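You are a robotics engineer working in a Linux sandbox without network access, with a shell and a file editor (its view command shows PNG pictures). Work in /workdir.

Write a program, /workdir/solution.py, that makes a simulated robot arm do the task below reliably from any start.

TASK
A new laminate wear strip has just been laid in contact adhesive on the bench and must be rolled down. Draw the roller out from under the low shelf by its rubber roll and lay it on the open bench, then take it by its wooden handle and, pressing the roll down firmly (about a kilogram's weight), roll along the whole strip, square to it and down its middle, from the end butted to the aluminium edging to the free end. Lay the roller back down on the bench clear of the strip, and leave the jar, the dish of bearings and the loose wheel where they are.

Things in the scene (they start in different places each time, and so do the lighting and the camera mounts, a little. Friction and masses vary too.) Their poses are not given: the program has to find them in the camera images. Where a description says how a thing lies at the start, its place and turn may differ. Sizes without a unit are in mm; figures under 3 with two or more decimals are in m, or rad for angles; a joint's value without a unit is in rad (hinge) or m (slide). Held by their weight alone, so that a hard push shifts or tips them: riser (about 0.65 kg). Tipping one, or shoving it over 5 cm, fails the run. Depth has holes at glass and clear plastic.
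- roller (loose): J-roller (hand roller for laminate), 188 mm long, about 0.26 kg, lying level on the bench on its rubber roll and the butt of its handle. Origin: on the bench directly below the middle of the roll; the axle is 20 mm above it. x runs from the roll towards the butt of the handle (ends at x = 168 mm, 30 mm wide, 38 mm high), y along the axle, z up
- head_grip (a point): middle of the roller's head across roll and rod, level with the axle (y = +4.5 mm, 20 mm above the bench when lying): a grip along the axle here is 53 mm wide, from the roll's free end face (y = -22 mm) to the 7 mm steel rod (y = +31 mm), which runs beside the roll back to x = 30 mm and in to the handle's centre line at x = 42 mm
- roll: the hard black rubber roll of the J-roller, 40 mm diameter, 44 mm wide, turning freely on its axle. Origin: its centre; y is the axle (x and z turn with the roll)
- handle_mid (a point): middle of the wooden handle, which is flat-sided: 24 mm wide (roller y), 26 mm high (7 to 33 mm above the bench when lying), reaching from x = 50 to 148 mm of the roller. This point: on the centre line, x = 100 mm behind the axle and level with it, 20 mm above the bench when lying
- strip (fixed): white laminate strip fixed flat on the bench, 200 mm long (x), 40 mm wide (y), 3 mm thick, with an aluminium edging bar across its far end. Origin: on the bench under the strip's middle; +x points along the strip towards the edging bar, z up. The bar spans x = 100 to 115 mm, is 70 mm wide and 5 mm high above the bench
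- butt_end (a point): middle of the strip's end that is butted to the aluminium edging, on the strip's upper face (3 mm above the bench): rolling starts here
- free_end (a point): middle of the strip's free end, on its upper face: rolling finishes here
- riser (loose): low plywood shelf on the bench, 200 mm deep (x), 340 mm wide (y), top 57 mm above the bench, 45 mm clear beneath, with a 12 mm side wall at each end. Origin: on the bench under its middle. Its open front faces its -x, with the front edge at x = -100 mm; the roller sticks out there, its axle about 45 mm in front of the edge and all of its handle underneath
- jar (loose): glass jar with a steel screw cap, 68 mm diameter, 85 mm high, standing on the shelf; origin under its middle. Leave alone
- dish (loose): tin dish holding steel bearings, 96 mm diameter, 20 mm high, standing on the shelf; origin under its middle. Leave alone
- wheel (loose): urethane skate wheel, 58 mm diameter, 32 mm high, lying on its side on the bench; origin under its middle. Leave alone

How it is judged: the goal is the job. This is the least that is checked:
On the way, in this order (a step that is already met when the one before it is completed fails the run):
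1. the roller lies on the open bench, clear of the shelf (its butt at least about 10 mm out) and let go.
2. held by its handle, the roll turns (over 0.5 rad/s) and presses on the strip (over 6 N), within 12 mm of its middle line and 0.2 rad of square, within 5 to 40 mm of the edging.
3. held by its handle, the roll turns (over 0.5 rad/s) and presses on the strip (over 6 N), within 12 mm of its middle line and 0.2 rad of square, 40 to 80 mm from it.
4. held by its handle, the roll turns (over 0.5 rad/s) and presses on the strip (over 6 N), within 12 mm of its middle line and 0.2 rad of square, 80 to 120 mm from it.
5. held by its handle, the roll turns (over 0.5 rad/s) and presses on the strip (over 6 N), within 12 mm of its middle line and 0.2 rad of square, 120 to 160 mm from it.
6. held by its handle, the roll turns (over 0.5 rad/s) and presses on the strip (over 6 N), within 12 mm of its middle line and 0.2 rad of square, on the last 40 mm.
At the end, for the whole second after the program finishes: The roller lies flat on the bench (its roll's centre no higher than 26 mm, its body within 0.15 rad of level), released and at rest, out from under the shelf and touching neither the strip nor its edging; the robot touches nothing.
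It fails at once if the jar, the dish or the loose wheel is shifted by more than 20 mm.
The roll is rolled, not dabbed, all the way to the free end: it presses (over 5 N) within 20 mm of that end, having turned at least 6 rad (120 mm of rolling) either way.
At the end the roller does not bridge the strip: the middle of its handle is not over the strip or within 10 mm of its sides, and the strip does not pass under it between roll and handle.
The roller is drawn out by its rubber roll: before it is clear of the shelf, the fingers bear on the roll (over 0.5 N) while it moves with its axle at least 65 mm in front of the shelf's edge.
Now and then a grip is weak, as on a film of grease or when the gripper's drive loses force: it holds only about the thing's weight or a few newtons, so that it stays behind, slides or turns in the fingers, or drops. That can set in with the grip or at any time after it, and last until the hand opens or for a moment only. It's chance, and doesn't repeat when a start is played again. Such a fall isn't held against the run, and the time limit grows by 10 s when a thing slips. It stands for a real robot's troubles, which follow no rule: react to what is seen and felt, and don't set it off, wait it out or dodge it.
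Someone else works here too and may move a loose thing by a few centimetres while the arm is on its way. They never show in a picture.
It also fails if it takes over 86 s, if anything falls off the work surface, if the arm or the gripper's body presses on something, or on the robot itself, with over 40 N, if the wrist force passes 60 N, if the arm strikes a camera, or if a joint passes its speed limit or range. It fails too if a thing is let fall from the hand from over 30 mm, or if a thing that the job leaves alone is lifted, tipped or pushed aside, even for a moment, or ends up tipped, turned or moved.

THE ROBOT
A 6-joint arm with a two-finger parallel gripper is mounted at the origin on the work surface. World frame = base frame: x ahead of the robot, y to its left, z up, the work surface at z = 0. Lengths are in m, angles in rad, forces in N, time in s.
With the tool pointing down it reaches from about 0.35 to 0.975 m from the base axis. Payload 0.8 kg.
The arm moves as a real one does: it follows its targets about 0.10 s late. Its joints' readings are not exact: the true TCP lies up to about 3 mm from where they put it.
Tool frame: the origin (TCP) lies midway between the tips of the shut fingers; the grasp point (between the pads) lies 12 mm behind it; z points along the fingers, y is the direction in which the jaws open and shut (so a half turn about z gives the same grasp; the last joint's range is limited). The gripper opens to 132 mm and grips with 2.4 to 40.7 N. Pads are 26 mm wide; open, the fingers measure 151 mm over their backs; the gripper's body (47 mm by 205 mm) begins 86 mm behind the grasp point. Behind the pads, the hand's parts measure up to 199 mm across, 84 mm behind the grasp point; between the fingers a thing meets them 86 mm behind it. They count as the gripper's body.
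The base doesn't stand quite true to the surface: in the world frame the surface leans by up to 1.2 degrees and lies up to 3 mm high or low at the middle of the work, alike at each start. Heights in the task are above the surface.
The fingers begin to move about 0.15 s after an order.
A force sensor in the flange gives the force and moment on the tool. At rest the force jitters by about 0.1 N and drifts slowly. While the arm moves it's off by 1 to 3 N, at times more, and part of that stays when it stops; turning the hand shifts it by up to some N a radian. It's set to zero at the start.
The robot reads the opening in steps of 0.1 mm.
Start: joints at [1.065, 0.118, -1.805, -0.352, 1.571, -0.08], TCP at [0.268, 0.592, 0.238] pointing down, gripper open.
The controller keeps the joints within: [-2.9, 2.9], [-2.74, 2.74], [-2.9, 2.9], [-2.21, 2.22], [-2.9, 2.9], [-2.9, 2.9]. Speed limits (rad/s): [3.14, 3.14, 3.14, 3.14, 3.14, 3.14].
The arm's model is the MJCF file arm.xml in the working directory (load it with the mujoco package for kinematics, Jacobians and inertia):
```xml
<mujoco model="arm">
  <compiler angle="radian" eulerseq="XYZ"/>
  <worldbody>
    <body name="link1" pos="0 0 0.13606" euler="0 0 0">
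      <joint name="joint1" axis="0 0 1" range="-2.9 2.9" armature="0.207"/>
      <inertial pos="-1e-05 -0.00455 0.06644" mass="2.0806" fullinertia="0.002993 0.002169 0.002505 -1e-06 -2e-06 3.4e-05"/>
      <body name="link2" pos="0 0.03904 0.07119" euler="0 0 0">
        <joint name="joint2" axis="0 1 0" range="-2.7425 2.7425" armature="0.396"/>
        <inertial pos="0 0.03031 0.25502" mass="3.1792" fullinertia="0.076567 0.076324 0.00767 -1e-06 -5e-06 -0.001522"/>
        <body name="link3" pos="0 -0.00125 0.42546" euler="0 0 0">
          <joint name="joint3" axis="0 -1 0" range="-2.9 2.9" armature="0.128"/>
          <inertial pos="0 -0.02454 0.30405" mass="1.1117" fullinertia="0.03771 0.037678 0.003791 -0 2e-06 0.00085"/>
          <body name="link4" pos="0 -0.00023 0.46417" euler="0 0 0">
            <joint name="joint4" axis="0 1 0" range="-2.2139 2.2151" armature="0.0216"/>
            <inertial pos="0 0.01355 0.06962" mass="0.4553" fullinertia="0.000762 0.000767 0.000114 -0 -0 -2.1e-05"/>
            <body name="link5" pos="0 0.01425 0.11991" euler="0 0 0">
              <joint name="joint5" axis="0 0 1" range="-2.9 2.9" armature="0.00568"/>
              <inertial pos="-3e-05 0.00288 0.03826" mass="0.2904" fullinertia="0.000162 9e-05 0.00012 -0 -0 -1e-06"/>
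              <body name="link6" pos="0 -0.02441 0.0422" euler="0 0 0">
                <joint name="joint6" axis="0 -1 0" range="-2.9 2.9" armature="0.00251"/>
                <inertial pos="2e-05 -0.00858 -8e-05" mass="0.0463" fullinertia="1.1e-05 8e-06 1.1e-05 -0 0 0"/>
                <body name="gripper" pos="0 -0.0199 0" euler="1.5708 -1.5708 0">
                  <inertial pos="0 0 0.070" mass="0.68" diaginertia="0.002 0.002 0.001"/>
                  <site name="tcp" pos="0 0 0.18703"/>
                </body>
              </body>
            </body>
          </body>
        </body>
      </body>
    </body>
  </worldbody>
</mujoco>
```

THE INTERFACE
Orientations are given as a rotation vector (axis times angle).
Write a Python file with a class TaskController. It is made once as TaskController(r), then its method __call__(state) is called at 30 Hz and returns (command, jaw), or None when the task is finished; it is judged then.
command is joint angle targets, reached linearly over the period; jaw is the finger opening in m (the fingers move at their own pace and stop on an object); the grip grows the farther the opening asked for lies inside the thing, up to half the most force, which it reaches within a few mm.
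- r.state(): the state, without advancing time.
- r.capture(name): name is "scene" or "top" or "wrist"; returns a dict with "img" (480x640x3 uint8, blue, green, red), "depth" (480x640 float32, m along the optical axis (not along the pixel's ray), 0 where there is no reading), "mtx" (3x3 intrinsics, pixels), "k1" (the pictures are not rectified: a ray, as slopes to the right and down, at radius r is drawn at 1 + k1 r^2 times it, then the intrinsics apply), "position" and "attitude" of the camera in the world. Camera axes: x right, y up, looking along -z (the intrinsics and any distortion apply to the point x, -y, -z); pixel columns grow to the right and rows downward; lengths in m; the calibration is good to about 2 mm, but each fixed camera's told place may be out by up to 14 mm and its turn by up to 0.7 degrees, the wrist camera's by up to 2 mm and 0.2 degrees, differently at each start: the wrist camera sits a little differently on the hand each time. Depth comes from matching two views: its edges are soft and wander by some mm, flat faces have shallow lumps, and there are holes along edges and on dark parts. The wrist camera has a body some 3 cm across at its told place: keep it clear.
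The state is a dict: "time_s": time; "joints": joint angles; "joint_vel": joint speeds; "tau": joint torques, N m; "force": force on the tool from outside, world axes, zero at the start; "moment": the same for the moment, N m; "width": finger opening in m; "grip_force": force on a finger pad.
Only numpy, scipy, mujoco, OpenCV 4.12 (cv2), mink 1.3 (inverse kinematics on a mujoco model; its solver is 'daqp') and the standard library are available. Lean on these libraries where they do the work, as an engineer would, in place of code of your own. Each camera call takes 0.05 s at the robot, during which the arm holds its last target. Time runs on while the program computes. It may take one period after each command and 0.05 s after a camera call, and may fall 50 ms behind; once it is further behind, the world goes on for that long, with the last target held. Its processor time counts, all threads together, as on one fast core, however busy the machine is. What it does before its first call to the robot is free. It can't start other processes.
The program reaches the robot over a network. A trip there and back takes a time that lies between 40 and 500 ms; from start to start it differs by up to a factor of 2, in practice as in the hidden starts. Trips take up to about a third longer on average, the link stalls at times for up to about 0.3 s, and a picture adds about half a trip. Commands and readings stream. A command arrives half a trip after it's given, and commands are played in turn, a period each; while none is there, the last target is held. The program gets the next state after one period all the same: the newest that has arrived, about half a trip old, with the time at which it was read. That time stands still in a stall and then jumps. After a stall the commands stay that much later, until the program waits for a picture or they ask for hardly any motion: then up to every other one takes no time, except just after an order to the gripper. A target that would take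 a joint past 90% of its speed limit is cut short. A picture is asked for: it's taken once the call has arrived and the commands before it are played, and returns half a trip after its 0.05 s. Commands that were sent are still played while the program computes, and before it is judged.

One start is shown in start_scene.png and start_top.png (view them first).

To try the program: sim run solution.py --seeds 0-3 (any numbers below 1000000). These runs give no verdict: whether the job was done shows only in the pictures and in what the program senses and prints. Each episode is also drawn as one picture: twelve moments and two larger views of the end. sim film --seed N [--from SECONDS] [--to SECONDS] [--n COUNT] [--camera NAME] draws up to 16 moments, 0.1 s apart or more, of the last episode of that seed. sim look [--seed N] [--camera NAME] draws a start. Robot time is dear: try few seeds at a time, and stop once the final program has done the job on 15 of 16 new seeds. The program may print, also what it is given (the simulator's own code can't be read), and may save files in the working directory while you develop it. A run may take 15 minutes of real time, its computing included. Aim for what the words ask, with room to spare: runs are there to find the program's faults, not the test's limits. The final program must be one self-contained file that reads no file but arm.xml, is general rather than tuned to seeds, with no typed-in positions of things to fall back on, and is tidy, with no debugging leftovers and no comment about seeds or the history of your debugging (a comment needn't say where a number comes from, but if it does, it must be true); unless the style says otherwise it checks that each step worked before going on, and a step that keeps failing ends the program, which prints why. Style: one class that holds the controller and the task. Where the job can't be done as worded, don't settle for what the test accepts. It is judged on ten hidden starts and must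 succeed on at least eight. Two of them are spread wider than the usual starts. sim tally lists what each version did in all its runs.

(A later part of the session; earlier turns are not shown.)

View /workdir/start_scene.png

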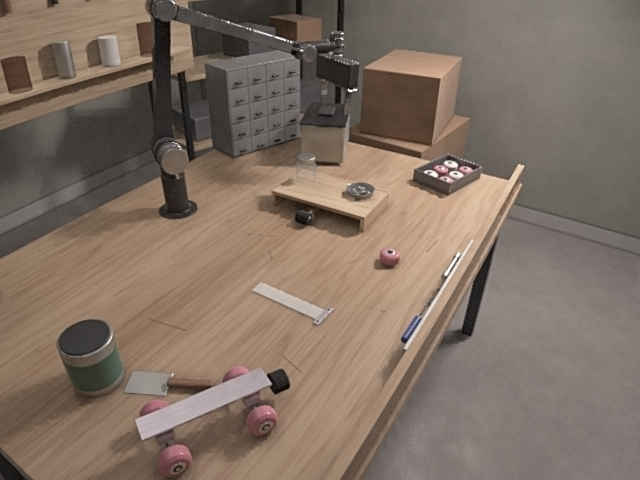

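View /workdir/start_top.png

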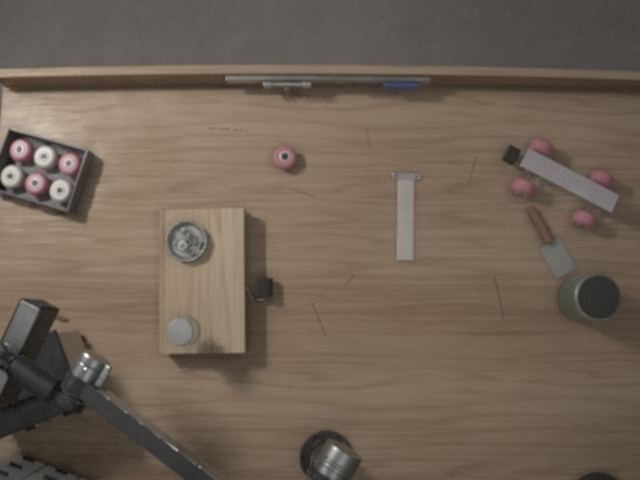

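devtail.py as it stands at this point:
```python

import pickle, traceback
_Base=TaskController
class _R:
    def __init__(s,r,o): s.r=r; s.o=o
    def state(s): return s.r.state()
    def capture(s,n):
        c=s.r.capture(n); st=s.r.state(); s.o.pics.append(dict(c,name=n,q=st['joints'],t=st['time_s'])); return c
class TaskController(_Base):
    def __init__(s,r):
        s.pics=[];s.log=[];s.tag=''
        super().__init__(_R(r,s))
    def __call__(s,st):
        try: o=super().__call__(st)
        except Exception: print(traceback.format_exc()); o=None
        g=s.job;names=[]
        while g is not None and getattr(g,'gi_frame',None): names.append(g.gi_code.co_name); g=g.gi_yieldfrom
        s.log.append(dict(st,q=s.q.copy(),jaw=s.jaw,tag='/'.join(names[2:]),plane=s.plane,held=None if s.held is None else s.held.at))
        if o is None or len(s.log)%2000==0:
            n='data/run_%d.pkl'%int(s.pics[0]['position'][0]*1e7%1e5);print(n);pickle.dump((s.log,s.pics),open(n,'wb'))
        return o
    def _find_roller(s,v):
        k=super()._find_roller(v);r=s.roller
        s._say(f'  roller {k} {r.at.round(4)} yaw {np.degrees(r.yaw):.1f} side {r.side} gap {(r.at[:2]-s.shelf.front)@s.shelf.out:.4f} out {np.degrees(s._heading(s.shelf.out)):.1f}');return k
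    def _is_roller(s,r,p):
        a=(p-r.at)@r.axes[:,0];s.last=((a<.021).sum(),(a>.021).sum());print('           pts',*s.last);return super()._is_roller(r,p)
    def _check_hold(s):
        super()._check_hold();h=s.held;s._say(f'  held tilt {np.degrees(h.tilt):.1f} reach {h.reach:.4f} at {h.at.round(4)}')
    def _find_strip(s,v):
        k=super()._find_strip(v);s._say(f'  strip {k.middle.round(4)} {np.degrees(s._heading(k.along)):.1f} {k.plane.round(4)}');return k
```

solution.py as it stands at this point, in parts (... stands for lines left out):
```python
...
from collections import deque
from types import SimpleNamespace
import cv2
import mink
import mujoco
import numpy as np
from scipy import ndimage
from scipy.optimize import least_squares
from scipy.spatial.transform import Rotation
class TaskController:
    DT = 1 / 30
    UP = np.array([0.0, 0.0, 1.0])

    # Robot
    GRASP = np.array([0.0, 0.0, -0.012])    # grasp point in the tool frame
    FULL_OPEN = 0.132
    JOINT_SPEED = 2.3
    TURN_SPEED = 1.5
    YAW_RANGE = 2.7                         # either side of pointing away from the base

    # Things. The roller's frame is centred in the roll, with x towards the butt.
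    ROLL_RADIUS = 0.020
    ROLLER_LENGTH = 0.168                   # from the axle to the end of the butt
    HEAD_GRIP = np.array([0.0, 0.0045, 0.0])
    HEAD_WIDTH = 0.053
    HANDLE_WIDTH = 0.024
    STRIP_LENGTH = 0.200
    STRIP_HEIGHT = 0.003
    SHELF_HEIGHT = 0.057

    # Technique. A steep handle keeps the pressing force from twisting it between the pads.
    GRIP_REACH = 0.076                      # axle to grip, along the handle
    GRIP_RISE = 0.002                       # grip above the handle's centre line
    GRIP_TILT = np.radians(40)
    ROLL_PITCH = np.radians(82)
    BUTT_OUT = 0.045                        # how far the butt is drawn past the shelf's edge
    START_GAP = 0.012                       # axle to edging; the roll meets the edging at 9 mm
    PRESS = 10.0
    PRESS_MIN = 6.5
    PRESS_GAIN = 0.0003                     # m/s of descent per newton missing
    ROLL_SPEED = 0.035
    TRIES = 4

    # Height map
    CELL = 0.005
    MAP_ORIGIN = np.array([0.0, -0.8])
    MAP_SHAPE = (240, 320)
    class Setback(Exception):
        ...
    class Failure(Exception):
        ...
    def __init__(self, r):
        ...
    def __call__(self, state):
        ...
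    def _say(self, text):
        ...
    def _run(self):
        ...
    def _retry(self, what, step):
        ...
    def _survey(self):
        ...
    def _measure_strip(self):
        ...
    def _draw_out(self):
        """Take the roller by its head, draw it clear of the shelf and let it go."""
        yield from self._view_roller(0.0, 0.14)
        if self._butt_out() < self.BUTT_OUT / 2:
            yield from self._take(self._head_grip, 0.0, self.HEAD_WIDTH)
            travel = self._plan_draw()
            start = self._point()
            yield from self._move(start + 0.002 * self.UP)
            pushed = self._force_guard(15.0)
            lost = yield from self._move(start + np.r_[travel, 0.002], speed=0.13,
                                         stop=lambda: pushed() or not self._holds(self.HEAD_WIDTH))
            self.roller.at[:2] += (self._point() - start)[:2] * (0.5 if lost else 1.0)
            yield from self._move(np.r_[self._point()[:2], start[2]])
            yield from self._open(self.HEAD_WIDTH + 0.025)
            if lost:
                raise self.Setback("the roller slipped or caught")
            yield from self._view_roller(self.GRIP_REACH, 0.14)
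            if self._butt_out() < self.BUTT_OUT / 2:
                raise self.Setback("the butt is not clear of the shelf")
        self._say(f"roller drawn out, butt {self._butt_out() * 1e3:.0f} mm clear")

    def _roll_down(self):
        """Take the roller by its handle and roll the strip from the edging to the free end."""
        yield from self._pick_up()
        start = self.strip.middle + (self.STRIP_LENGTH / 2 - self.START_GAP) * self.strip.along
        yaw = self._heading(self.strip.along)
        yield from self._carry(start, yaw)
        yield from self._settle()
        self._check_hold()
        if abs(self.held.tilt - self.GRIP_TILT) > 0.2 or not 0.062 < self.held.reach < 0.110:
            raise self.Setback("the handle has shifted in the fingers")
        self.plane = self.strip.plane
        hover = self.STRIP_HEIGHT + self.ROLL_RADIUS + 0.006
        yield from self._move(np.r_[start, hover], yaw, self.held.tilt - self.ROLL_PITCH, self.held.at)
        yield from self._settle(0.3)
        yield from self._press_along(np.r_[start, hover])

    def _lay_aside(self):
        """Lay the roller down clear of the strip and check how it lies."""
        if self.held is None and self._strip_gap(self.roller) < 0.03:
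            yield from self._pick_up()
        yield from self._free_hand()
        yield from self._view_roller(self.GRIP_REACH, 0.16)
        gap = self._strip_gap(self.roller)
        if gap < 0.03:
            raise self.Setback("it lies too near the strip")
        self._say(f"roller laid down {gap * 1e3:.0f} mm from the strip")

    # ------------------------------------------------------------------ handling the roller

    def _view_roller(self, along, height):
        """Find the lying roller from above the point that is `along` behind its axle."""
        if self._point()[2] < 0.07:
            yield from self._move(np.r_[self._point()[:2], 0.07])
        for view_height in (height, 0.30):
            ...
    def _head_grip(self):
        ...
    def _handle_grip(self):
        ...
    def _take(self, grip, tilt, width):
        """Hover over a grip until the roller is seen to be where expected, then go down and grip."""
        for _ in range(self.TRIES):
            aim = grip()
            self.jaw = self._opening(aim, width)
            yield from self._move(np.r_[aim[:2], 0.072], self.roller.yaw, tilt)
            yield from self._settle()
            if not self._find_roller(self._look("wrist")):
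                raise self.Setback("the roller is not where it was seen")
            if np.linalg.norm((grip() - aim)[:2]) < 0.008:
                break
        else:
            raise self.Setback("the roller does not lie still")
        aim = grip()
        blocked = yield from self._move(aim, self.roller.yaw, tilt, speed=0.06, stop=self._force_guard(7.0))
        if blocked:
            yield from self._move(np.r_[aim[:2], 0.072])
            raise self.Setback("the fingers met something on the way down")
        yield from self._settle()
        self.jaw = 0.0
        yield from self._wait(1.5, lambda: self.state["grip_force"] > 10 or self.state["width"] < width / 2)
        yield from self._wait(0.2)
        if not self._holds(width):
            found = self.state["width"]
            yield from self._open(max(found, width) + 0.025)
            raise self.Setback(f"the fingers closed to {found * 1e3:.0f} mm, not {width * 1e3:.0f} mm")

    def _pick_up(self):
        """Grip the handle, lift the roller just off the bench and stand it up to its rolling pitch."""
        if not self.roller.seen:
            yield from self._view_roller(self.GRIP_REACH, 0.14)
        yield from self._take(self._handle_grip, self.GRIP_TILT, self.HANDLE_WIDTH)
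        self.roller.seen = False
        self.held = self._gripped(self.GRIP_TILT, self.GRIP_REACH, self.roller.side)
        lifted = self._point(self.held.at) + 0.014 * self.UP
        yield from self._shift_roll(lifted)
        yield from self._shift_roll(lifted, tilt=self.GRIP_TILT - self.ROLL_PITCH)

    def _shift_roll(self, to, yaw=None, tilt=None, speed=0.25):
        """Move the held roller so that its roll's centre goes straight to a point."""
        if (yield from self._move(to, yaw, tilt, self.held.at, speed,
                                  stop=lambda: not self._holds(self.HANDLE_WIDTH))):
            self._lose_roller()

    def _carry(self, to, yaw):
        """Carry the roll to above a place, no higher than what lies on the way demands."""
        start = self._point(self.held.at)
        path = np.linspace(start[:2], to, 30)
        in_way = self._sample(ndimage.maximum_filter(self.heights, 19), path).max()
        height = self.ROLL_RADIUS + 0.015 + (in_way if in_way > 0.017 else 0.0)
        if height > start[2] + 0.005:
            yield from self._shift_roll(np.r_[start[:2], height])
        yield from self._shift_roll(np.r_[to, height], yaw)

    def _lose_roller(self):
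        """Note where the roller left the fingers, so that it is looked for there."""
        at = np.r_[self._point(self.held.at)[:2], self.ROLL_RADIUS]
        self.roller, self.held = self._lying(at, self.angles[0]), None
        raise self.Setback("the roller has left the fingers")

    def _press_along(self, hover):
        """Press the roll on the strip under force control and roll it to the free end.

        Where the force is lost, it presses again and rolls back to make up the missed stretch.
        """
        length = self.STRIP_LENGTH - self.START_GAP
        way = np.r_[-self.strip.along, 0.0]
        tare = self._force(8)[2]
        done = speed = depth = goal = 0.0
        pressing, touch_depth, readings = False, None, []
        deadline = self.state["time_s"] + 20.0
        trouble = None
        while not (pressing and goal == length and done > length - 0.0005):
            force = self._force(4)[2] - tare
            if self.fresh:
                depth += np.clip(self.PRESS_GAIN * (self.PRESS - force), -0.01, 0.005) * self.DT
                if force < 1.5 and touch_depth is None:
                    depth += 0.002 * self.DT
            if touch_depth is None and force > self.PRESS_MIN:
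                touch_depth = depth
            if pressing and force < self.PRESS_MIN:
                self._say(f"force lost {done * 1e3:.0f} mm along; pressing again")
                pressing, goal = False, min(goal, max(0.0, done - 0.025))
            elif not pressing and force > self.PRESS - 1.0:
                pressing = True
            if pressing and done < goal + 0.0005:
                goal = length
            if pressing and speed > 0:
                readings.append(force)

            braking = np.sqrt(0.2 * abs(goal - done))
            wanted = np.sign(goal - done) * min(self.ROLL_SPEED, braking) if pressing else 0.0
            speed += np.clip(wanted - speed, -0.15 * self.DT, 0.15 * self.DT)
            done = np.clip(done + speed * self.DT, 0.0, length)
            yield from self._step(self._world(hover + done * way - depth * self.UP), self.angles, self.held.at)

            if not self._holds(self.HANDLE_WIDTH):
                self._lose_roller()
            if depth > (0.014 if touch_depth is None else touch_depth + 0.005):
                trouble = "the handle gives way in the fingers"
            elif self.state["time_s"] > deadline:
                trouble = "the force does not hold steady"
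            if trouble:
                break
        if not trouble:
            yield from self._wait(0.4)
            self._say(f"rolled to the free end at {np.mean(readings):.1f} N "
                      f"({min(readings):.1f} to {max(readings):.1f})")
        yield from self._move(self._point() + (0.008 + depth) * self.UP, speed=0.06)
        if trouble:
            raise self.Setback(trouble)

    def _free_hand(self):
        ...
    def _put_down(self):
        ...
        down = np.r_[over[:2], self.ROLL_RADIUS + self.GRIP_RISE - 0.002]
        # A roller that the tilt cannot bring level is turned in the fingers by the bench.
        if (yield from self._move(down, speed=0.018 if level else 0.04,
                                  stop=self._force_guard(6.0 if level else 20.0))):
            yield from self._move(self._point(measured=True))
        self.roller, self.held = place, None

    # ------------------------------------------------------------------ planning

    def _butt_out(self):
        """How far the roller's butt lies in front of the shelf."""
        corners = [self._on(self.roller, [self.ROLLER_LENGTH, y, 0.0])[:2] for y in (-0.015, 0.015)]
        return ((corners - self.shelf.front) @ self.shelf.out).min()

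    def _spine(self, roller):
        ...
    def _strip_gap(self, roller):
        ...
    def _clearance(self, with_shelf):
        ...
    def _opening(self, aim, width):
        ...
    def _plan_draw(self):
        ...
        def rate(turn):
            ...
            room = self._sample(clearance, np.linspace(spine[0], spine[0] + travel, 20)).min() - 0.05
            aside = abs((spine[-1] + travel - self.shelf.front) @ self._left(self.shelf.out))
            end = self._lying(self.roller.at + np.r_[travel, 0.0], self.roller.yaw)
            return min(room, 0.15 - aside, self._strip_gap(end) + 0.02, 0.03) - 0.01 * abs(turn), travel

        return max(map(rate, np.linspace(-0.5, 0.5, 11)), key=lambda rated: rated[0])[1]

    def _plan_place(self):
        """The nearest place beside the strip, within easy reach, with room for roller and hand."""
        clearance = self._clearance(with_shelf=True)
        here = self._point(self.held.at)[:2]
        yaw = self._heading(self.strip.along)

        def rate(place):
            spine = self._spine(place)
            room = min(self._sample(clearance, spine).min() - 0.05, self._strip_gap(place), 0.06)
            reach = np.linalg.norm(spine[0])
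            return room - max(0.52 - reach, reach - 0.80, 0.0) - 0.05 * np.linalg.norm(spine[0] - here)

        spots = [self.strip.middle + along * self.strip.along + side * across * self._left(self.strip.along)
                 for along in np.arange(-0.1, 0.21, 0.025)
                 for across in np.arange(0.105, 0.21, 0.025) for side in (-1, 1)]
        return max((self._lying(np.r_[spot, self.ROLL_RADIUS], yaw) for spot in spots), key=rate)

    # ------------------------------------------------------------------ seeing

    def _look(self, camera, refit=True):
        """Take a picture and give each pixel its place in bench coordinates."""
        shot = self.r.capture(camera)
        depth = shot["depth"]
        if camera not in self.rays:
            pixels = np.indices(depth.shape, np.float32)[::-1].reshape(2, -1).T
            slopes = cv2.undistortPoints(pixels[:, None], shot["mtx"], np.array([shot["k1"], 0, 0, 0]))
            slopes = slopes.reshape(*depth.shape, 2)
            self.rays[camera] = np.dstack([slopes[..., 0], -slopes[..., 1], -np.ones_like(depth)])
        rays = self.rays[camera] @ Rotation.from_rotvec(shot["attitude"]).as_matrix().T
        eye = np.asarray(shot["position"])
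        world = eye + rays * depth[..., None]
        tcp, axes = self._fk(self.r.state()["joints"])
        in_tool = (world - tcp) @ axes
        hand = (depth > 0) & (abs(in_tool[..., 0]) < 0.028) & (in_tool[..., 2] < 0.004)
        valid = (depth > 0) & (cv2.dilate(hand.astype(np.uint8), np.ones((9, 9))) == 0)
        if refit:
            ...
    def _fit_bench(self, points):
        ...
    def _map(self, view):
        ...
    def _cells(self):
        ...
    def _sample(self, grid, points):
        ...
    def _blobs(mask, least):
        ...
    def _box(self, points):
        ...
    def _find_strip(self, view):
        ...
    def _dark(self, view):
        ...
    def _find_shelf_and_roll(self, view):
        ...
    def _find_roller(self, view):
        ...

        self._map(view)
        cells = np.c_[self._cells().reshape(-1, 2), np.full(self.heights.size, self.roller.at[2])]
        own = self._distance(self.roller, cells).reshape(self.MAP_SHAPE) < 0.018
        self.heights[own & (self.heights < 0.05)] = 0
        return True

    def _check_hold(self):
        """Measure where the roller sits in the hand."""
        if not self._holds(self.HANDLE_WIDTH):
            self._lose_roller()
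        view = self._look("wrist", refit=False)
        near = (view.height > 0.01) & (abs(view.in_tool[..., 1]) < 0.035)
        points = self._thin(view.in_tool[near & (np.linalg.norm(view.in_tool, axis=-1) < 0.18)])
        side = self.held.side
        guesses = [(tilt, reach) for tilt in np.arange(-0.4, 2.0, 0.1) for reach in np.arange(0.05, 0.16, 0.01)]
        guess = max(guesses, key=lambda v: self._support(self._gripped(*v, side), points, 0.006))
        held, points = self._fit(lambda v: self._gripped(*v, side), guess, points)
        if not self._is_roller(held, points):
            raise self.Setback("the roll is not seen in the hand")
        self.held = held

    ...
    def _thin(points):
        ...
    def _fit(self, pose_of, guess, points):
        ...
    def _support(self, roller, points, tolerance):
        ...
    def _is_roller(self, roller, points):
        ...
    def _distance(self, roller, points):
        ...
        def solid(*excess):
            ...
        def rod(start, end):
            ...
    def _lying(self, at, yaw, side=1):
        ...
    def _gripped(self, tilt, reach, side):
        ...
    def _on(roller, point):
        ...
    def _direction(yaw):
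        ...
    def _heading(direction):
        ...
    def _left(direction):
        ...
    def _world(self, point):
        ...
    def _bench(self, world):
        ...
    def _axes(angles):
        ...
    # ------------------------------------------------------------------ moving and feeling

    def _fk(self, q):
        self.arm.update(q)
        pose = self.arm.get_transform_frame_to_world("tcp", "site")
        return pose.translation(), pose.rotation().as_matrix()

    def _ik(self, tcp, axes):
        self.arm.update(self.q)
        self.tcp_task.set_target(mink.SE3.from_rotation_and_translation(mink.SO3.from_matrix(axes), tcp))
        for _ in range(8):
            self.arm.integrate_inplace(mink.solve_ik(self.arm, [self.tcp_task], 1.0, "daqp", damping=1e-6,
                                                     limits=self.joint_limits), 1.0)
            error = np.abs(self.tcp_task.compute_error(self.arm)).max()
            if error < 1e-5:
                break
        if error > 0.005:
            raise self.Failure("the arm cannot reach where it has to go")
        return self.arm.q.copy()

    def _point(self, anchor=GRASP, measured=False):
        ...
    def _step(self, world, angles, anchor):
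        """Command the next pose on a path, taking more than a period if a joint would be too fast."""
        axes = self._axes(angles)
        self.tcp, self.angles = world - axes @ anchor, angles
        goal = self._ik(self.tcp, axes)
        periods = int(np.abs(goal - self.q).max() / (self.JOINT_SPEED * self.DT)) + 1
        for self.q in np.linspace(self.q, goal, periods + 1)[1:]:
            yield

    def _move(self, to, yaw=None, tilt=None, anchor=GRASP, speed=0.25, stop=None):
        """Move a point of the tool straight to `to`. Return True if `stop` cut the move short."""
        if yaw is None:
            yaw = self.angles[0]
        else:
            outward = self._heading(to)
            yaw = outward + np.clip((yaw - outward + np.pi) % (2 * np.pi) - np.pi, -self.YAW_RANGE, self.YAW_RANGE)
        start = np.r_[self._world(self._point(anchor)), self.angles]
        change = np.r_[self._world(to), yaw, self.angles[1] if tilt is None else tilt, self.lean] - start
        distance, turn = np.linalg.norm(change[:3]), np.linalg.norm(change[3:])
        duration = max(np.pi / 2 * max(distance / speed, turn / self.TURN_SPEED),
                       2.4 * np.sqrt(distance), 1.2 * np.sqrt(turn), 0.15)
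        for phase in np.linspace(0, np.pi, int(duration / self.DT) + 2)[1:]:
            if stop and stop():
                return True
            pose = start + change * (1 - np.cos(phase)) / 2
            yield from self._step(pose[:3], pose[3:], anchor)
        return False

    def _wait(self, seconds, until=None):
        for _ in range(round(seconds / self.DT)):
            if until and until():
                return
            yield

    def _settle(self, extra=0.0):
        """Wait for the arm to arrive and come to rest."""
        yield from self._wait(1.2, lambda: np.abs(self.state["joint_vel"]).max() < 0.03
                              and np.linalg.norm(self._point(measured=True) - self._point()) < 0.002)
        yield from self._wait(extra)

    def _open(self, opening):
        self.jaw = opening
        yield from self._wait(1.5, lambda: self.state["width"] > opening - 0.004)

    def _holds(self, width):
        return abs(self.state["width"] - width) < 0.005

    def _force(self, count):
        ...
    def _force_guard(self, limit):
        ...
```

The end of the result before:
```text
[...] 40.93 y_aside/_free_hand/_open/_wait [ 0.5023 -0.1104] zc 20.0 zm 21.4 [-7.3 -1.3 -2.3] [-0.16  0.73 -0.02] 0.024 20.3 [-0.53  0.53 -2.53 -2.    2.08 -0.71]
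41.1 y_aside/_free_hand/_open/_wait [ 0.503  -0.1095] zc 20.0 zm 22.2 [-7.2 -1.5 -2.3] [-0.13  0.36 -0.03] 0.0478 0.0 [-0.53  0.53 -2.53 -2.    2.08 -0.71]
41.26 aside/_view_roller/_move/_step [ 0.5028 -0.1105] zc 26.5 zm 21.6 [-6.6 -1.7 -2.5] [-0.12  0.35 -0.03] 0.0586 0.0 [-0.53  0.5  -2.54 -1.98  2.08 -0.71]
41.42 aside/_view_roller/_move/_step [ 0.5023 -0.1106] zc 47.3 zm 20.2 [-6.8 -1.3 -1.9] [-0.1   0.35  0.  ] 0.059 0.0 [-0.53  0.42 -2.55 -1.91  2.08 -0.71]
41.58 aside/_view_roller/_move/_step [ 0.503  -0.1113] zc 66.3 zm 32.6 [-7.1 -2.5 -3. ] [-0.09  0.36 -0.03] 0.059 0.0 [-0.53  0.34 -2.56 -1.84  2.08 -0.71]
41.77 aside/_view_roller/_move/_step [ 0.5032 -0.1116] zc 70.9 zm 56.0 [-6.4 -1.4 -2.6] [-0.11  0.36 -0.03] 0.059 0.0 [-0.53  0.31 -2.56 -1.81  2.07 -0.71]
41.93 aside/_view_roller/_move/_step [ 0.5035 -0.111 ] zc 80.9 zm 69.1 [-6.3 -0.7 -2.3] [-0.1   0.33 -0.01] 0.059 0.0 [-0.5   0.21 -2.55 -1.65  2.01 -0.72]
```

```bash
cd /workdir; python - <<'E'
s=open('solution.py').read()
def rep(a,b):
    global s
    assert s.count(a)==1,(s.count(a),a)
    s=s.replace(a,b)
def between(a,b,new):
    global s
    i=s.index(a);j=s.index(b,i);s=s[:i]+new+s[j:]
rep("TURN_SPEED = 1.5","TURN_SPEED = 1.3")
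rep("GRIP_RISE = 0.002 ","GRIP_RISE = 0.003 ")
between("    PRESS = 10.0","    ROLL_SPEED","""    CARRY_HEIGHT = 0.038                    # of the axle
    PRESS = 10.0
    PRESS_START = 7.8                       # rolling begins at this force
    PRESS_LOST = 6.3
    PRESS_P = 0.0002                        # m per newton missing
    PRESS_I = 0.0002                        # m/s per newton missing
""")
between("    def _roll_down(","    def _lay_aside",'''    def _roll_down(self):
        """Take the roller by its handle and roll the strip from the edging to the free end."""
        yield from self._pick_up()
        if self.held.tilt < self.GRIP_TILT:
            raise self.Setback("the roller lay too awkwardly for the rolling grip")
        start = self.strip.middle + (self.STRIP_LENGTH / 2 - self.START_GAP) * self.strip.along
        yaw = self._heading(self.strip.along)
        yield from self._shift_roll(self._point(self.held.at), tilt=self.GRIP_TILT - self.ROLL_PITCH)
        yield from self._carry(start, yaw)
        yield from self._settle()
        if not self._measure_hold():
            raise self.Setback("the roll is not seen in the hand")
        if abs(self.held.tilt - self.GRIP_TILT) > 0.2 or not 0.062 < self.held.reach < 0.110:
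            raise self.Setback("the handle has shifted in the fingers")
        self.plane = self.strip.plane
        hover = np.r_[start, self.STRIP_HEIGHT + self.ROLL_RADIUS + 0.008]
        yield from self._move(hover, yaw, self.held.tilt - self.ROLL_PITCH, self.held.at)
        yield from self._settle(0.002)
        yield from self._wait(0.25)
        tare = self._force(8)[2]
        try:
            contact = yield from self._touch_down(hover, tare)
            yield from self._press_along(contact, tare)
        except self.Setback:
            yield from self._lift_off()
            raise
        yield from self._lift_off()

''')
between("        blocked = yield from self._move(aim","        self.jaw = 0.0\n",'''        if (yield from self._move(aim, self.roller.yaw, tilt, speed=0.065, stop=self._force_guard(8.0))):
            reached = self._point(measured=True)[2]
            if reached > aim[2] + 0.004:
                yield from self._move(np.r_[aim[:2], 0.072])
                raise self.Setback("the fingers met something on the way down")
            yield from self._move(np.r_[aim[:2], reached + 0.002])
        yield from self._settle(0.002)
''')
between("    def _pick_up(","    def _shift_roll",'''    def _pick_up(self):
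        """Grip the handle, as near the rolling grip as the arm can, and lift the roller a little."""
        if not self.roller.seen:
            yield from self._view_roller(self.GRIP_REACH, 0.14)
        tilts = self.GRIP_TILT * np.array([1.0, 0.5, 0.0, -0.5])
        tilt = next((tilt for tilt in tilts if self._within_reach(self.roller, tilt)), None)
        if tilt is None:
            raise self.Failure("the roller's handle is out of reach")
        yield from self._take(self._handle_grip, tilt, self.HANDLE_WIDTH)
        self.roller.seen = False
        self.held = self._gripped(tilt, self.GRIP_REACH, self.roller.side)
        yield from self._shift_roll(np.r_[self._point(self.held.at)[:2], self.CARRY_HEIGHT])

''')
rep('''        if (yield from self._move(to, yaw, tilt, self.held.at, speed,
                                  stop=lambda: not self._holds(self.HANDLE_WIDTH))):
            self._lose_roller()
''','''        yield from self._move(to, yaw, tilt, self.held.at, stop=self._require_hold)
''')
rep("tilt=None, speed=0.25):\n        \"\"\"Move the held","tilt=None):\n        \"\"\"Move the held")
rep("self.ROLL_RADIUS + 0.015 + (in_way","self.CARRY_HEIGHT + (in_way")
between("    def _lose_roller(","    # ------------------------------------------------------------------ planning",'''    def _require_hold(self):
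        """If the roller has left the fingers, note where to look for it and break off."""
        if not self._holds(self.HANDLE_WIDTH):
            at = np.r_[self._point(self.held.at, measured=True)[:2], self.ROLL_RADIUS]
            self.roller, self.held = self._lying(at, self.angles[0]), None
            raise self.Setback("the roller has left the fingers")

    def _touch_down(self, hover, tare):
        """Lower the roll until it is felt to touch the strip; return where its centre then is."""
        for depth in np.arange(0.0, 0.02, 0.008 * self.DT):
            self._require_hold()
            if self._force(3)[2] - tare > 2.0:
                return np.r_[hover[:2], self._point(self.held.at, measured=True)[2]]
            yield from self._step(self._world(hover - depth * self.UP), self.angles, self.held.at)
        raise self.Setback("the roll does not bear on the strip")

    def _press_along(self, contact, tare):
        """Press the roll on the strip under force control and roll it to the free end.

        Where the force is lost, it goes back and presses again to make up the missed stretch.
        """
        length = self.STRIP_LENGTH - self.START_GAP + 0.002
        way = np.r_[-self.strip.along, 0.0]
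        done = goal = speed = integral = 0.0
        readings = []
        began = last_firm = self.state["time_s"]
        while done < length:
            self._require_hold()
            now, force = self.state["time_s"], self._force(5)[2] - tare
            rolling = goal == length
            if rolling and force < self.PRESS_LOST:
                self._say(f"force lost {done * 1e3:.0f} mm along; pressing again")
                goal = max(0.0, done - 0.025)
            elif rolling:
                last_firm = now
                readings.append(force)
            elif abs(done - goal) < 0.001 and force > self.PRESS_START:
                goal = length
            if contact[2] - self._point(self.held.at, measured=True)[2] > 0.004:
                raise self.Setback("the handle gives way in the fingers")
            if now > last_firm + 4.5 or now > began + 20.0:
                raise self.Setback("the pressing force cannot be kept up")

            if self.fresh:
                integral += self.PRESS_I * (self.PRESS - force) * self.DT
            depth = integral + self.PRESS_P * (self.PRESS - force)
            wanted = np.sign(goal - done) * min(self.ROLL_SPEED, np.sqrt(0.2 * abs(goal - done)))
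            speed += np.clip(wanted - speed, -0.15 * self.DT, 0.15 * self.DT)
            done = max(done + speed * self.DT, 0.0)
            yield from self._step(self._world(contact + done * way - depth * self.UP), self.angles, self.held.at)
        for _ in range(round(0.4 / self.DT)):
            yield
            readings.append(self._force(5)[2] - tare)
        if max(readings[-12:]) < self.PRESS_LOST or min(readings[-12:-6]) < self.PRESS_LOST - 1.0:
            raise self.Setback("the force was lost just before the free end")
        self._say(f"rolled to the free end at {np.mean(readings):.1f} N "
                  f"({min(readings):.1f} to {max(readings):.1f})")

    def _lift_off(self):
        if self.held is not None:
            above = np.r_[self._point(self.held.at)[:2], self.CARRY_HEIGHT]
            yield from self._move(above, anchor=self.held.at, speed=0.06)

    def _free_hand(self):
        """If the roller is in the hand, lay it on a free piece of bench; then open the fingers."""
        try:
            if self.held is not None:
                yield from self._settle()
                self._measure_hold()
                yield from self._put_down()
        except self.Setback as setback:
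            self._say(f"laying the roller down: {setback}")
        if self.jaw == 0.0:
            yield from self._open(self.HANDLE_WIDTH + 0.035)

    def _put_down(self):
        """Carry the roller to a free place, bring it level and lower it until the bench bears it."""
        place = self._plan_place()
        yield from self._carry(place.at[:2], place.yaw)
        tilt = np.clip(self.held.tilt, -0.5, self.GRIP_TILT + 0.05)
        level = abs(tilt - self.held.tilt) < 0.1
        yield from self._shift_roll(place.at + 0.012 * self.UP, tilt=tilt)
        yield from self._settle()
        down = np.r_[self._point()[:2], self.ROLL_RADIUS + self.GRIP_RISE - 0.003]
        # A roller that the tilt cannot bring level is turned in the fingers by the bench.
        if (yield from self._move(down, speed=0.025 if level else 0.04,
                                  stop=self._force_guard(7.0 if level else 20.0))):
            yield from self._move(self._point(measured=True))
        yield from self._wait(0.15)
        self.roller, self.held = place, None

''')
between("    def _plan_place(","    # ------------------------------------------------------------------ seeing",'''    def _plan_place(self):
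        """A near place beside the strip with room for roller and hand, where it can be taken again."""
        clearance = self._clearance(with_shelf=True)
        here = self._point(self.held.at)[:2]

        def rate(place):
            spine = self._spine(place)
            room = min(self._sample(clearance, spine).min() - 0.05, self._strip_gap(place), 0.05)
            turn = abs(place.yaw - self._heading(self.strip.along))
            cramped = max(0.42 - np.linalg.norm(spine[-1]), 0.0)
            return room - cramped - 0.05 * np.linalg.norm(spine[0] - here) - 0.003 * turn

        places = [self._lying(np.r_[self.strip.middle + along * self.strip.along
                                    + side * across * self._left(self.strip.along), self.ROLL_RADIUS],
                              self._heading(self.strip.along) - side * turn)
                  for along in np.arange(-0.09, 0.16, 0.04) for across in (0.115, 0.15, 0.19)
                  for side in (-1, 1) for turn in (0.0, 0.7, 1.4)]
        for place in sorted(places, key=rate, reverse=True):
            if self._within_reach(place, self.GRIP_TILT, margin=0.25):
                return place
        raise self.Failure("there is no place within reach to lay the roller")

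    def _within_reach(self, roller, tilt, margin=0.08):
        """Whether the arm can grip a lying roller's handle at this tilt, short of its joint limits."""
        grip = self._on(roller, [self.GRIP_REACH, 0.0, 0.0])
        axes = self._axes(np.r_[self._wrist_yaw(grip, roller.yaw), tilt, self.lean])
        q, error = self._ik(self._world(grip) - axes @ self.GRASP, axes, iterations=25)
        low, high = self.arm.model.jnt_range.T
        return error < 0.001 and np.minimum(q - low, high - q)[:5].min() > margin

''')
between("    def _check_hold(","        view = self._look(\"wrist\", refit",'''    def _measure_hold(self):
        """Measure where the roller sits in the hand; return whether it was seen there."""
        self._require_hold()
''')
rep('''        if not self._is_roller(held, points):
            raise self.Setback("the roll is not seen in the hand")
        self.held = held
''','''        seen = self._is_roller(held, points)
        if seen:
            self.held = held
        return seen
''')
rep("    def _ik(self, tcp, axes):\n",'''    def _ik(self, tcp, axes, iterations=8):
        """Joint angles for a TCP pose, near the present ones, and the error that remains."""
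''')
rep("for _ in range(8):","for _ in range(iterations):")
rep('''            self.arm.integrate_inplace(mink.solve_ik(self.arm, [self.tcp_task], 1.0, "daqp", damping=1e-6,
                                                     limits=self.joint_limits), 1.0)
''','''            step = mink.solve_ik(self.arm, [self.tcp_task], 1.0, "daqp", damping=1e-6, limits=self.joint_limits)
            self.arm.integrate_inplace(step, 0.3 / max(np.abs(step).max(), 0.3))
''')
rep('''        if error > 0.005:
            raise self.Failure("the arm cannot reach where it has to go")
        return self.arm.q.copy()
''','''        return self.arm.q.copy(), error

    def _wrist_yaw(self, point, yaw):
        """The yaw nearest to `yaw` that the last joint can give at a point."""
        outward = self._heading(point)
        return outward + np.clip((yaw - outward + np.pi) % (2 * np.pi) - np.pi, -self.YAW_RANGE, self.YAW_RANGE)
''')
rep("        goal = self._ik(self.tcp, axes)\n","""        goal, error = self._ik(self.tcp, axes)
        if error > 0.03:
            raise self.Failure("the arm cannot reach where it has to go")
""")
between("        if yaw is None:\n","        start = np.r_[self._world","        yaw = self.angles[0] if yaw is None else self._wrist_yaw(to, yaw)\n")
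between("    def _settle(","    def _open(",'''    def _settle(self, tolerance=0.006):
        """Wait for the arm to arrive and come to rest."""
        yield from self._wait(1.2, lambda: np.abs(self.state["joint_vel"]).max() < 0.04
                              and np.linalg.norm(self._point(measured=True) - self._point()) < tolerance)

''')
rep('''        return abs(self.state["width"] - width) < 0.005''','''        return -0.005 < self.state["width"] - width < 0.008''')
rep('''            yield from self._move(np.r_[self._point()[:2], start[2]])
''','''            yield from self._move(np.r_[self._point()[:2], start[2]])
            yield from self._settle(0.002)
''')
open('solution.py','w').write(s)
s=open('devtail.py').read()
rep("def _check_hold(s):","def _measure_hold(s):")
rep("super()._check_hold();h=s.held;s._say(f'  held tilt {np.degrees(h.tilt):.1f} reach {h.reach:.4f} at {h.at.round(4)}')","k=super()._measure_hold();h=s.held;s._say(f'  held {k} tilt {np.degrees(h.tilt):.1f} reach {h.reach:.4f} {s.last}');return k")
rep(";print('           pts',*s.last);return super()._is_roller(r,p)",";k=super()._is_roller(r,p);s.all=getattr(s,'all','')+' %d/%d'%s.last;s.last=s.all;return k")
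rep("k=super()._find_roller(v)","s.all='';k=super()._find_roller(v)")
rep("k=super()._measure_hold()","s.all='';k=super()._measure_hold()")
rep(":.1f}');return k\n    def _is",":.1f} {s.all}');return k\n    def _is")
open('devtail.py','w').write(s)
E
cat solution.py devtail.py > dev.py; sim run dev.py --seeds 2-6
```

```text
seed 2: ran (47.26 s, 0.88 s of it while the program computed)
  peaks (forces smoothed over 0.04 s; joint_speed as a share of its limit): {'wrist_N': 12.23, 'joint_speed': 0.76}
  printed:
    [  0.0 s]   strip [ 0.5486 -0.2663] -16.4 [ 0.0012 -0.0037  0.0048]
    [  3.4 s]   strip [ 0.5379 -0.2695] -16.4 [-0.0036 -0.0075  0.0041]
    [  6.0 s]   roller True [0.3903 0.1765 0.0192] yaw 255.2 side 1 gap 0.0474 out -100.9  691/179
    [  7.1 s]   roller True [0.3903 0.1761 0.0193] yaw 254.9 side 1 gap 0.0468 out -100.9  729/257 112/297
    [ 14.1 s]   roller True [0.346  0.015  0.0193] yaw 254.8 side 1 gap 0.2134 out -100.9  742/1071 151/702
    [ 14.1 s] roller drawn out, butt 45 mm clear
    [ 15.6 s]   roller True [0.3458 0.0147 0.0198] yaw 254.8 side 1 gap 0.2137 out -100.9  696/730
    [ 23.5 s]   held True tilt 40.6 reach 0.0764  727/109
    [ 35.8 s] rolled to the free end at 12.1 N (7.7 to 14.2)
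    [ 36.8 s]   held True tilt 40.9 reach 0.0765  731/108
    [ 45.6 s]   roller True [ 0.6965 -0.1187  0.0193] yaw 303.4 side 1 gap 0.2787 out -100.9  758/1093 151/724
    [ 45.6 s] roller laid down 124 mm from the strip
    [ 45.6 s] done: the strip is rolled and the roller lies clear of it
    data/run_44988.pkl
seed 3: ran (45.04 s, 1.0 s of it while the program computed)
  peaks (forces smoothed over 0.04 s; joint_speed as a share of its limit): {'wrist_N': 10.82, 'joint_speed': 0.67}
  printed:
    [  0.0 s]   strip [ 0.5449 -0.213 ] 3.5 [-0.0051 -0.0143  0.0085]
    [  3.2 s]   strip [ 0.5498 -0.1994] 3.4 [-0.0039 -0.0043  0.0072]
    [  6.0 s]   roller True [0.4453 0.2733 0.0193] yaw 261.7 side 1 gap 0.0428 out -95.6  690/168
    [  7.0 s]   roller True [0.445  0.2733 0.0193] yaw 262.6 side 1 gap 0.0421 out -95.6  699/233
    [ 14.6 s]   roller True [0.4406 0.1019 0.0193] yaw 262.5 side 1 gap 0.2131 out -95.6  732/1117 77/708 147/721
    [ 14.6 s] roller drawn out, butt 45 mm clear
    [ 16.6 s]   roller True [0.4402 0.1027 0.0197] yaw 262.6 side 1 gap 0.2123 out -95.6  694/685
    [ 23.9 s]   held True tilt 40.8 reach 0.0768  736/106
    [ 34.0 s] rolled to the free end at 11.5 N (7.9 to 13.8)
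    [ 35.2 s]   held True tilt 40.9 reach 0.0765  728/113
    [ 43.3 s]   roller True [ 0.6537 -0.0785  0.0192] yaw 323.2 side 1 gap 0.3718 out -95.6  735/1158 393/90 132/777
    [ 43.3 s] roller laid down 49 mm from the strip
    [ 43.3 s] done: the strip is rolled and the roller lies clear of it
    data/run_65943.pkl
seed 4: ran (44.32 s, 0.97 s of it while the program computed)
  peaks (forces smoothed over 0.04 s; joint_speed as a share of its limit): {'wrist_N': 11.18, 'joint_speed': 0.73}
  printed:
    [  0.0 s]   strip [ 0.541  -0.1783] -17.4 [-0.0088 -0.0055 -0.0005]
    [  3.2 s]   strip [ 0.5567 -0.1808] -16.7 [-0.0038 -0.0046  0.0017]
    [  5.7 s]   roller True [0.5115 0.2804 0.0195] yaw 262.0 side 1 gap 0.0422 out -98.8  678/159
    [  6.8 s]   roller True [0.5115 0.2802 0.0195] yaw 261.9 side 1 gap 0.0415 out -98.8  728/214
    [ 15.6 s]   roller True [0.5815 0.0931 0.0196] yaw 261.9 side 1 gap 0.2157 out -98.8  749/1157 289/359 174/737
    [ 15.6 s] roller drawn out, butt 48 mm clear
    [ 17.4 s]   roller True [0.5808 0.0919 0.0198] yaw 262.2 side 1 gap 0.2169 out -98.8  696/643 299/378
    [ 24.1 s]   held True tilt 40.4 reach 0.0775  756/112
    [ 33.7 s] rolled to the free end at 11.7 N (8.1 to 14.0)
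    [ 34.5 s]   held True tilt 40.5 reach 0.0774  794/108
    [ 42.6 s]   roller True [ 0.5034 -0.044   0.0197] yaw 303.3 side 1 gap 0.3632 out -98.8  769/1142 131/543
    [ 42.6 s] roller laid down 51 mm from the strip
    [ 42.6 s] done: the strip is rolled and the roller lies clear of it
    data/run_86898.pkl
seed 5: ran (42.75 s, 1.06 s of it while the program computed)
  peaks (forces smoothed over 0.04 s; joint_speed as a share of its limit): {'wrist_N': 11.01, 'joint_speed': 0.62}
  printed:
    [  0.0 s]   strip [ 0.5251 -0.2618] -8.9 [-0.0039 -0.0062 -0.0024]
    [  3.3 s]   strip [ 0.5344 -0.2628] -8.7 [-0.0029 -0.0062  0.0027]
    [  5.8 s]   roller True [0.4491 0.1303 0.0194] yaw 256.2 side 1 gap 0.0496 out -100.5  715/194
    [  6.9 s]   roller True [0.449  0.1306 0.0193] yaw 255.7 side 1 gap 0.0483 out -100.5  731/280 98/298
    [ 14.1 s]   roller True [ 0.3559 -0.02    0.0195] yaw 255.9 side 1 gap 0.2132 out -100.5  738/1158 172/385
    [ 14.1 s] roller drawn out, butt 45 mm clear
    [ 15.7 s]   roller True [ 0.3556 -0.0202  0.0198] yaw 255.7 side 1 gap 0.2135 out -100.5  687/684 189/375
    [ 22.7 s]   held True tilt 40.8 reach 0.0769  769/106
    [ 32.5 s] rolled to the free end at 11.5 N (7.9 to 13.8)
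    [ 33.2 s]   held True tilt 40.5 reach 0.0774  780/99
    [ 41.0 s]   roller True [ 0.6987 -0.1737  0.0196] yaw 310.7 side 1 gap 0.3022 out -100.5  790/1146 166/397 146/779
    [ 41.0 s] roller laid down 55 mm from the strip
    [ 41.0 s] done: the strip is rolled and the roller lies clear of it
    data/run_557.pkl
seed 6: ran (44.68 s, 1.06 s of it while the program computed)
  peaks (forces smoothed over 0.04 s; joint_speed as a share of its limit): {'wrist_N': 11.18, 'joint_speed': 0.67}
  printed:
    [  0.0 s]   strip [ 0.488  -0.2956] -4.6 [-0.0021 -0.015   0.0002]
    [  3.5 s]   strip [ 0.4921 -0.2874] -4.9 [-0.0036 -0.0048  0.0048]
    [  5.9 s]   roller True [0.6165 0.2152 0.0195] yaw 270.5 side 1 gap 0.0434 out -91.2  683/176
    [  7.0 s]   roller True [0.6164 0.215  0.0197] yaw 270.9 side 1 gap 0.0426 out -91.2  716/230 81/411
    [ 14.9 s]   roller True [0.5847 0.0438 0.0195] yaw 270.7 side 1 gap 0.2143 out -91.2  732/1127 329/211 123/524
    [ 14.9 s] roller drawn out, butt 46 mm clear
    [ 16.6 s]   roller True [0.5844 0.044  0.0199] yaw 271.1 side 1 gap 0.2142 out -91.2  696/707 304/245 192/309
    [ 23.8 s]   held True tilt 40.2 reach 0.0764  762/99
    [ 33.7 s] rolled to the free end at 11.2 N (8.3 to 13.7)
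    [ 34.5 s]   held True tilt 40.7 reach 0.0761  729/109
    [ 43.0 s]   roller True [ 0.5722 -0.1792  0.0194] yaw 275.1 side 1 gap 0.4376 out -91.2  744/1105 123/509
    [ 43.0 s] roller laid down 50 mm from the strip
    [ 43.0 s] done: the strip is rolled and the roller lies clear of it
    data/run_37210.pkl
seed 2 drawn, picture: /workdir/pics/film_17_2.png
seed 3 drawn, picture: /workdir/pics/film_17_3.png
seed 4 drawn, picture: /workdir/pics/film_17_4.png
seed 5 drawn, picture: /workdir/pics/film_17_5.png
seed 6 drawn, picture: /workdir/pics/film_17_6.png
5 run
```

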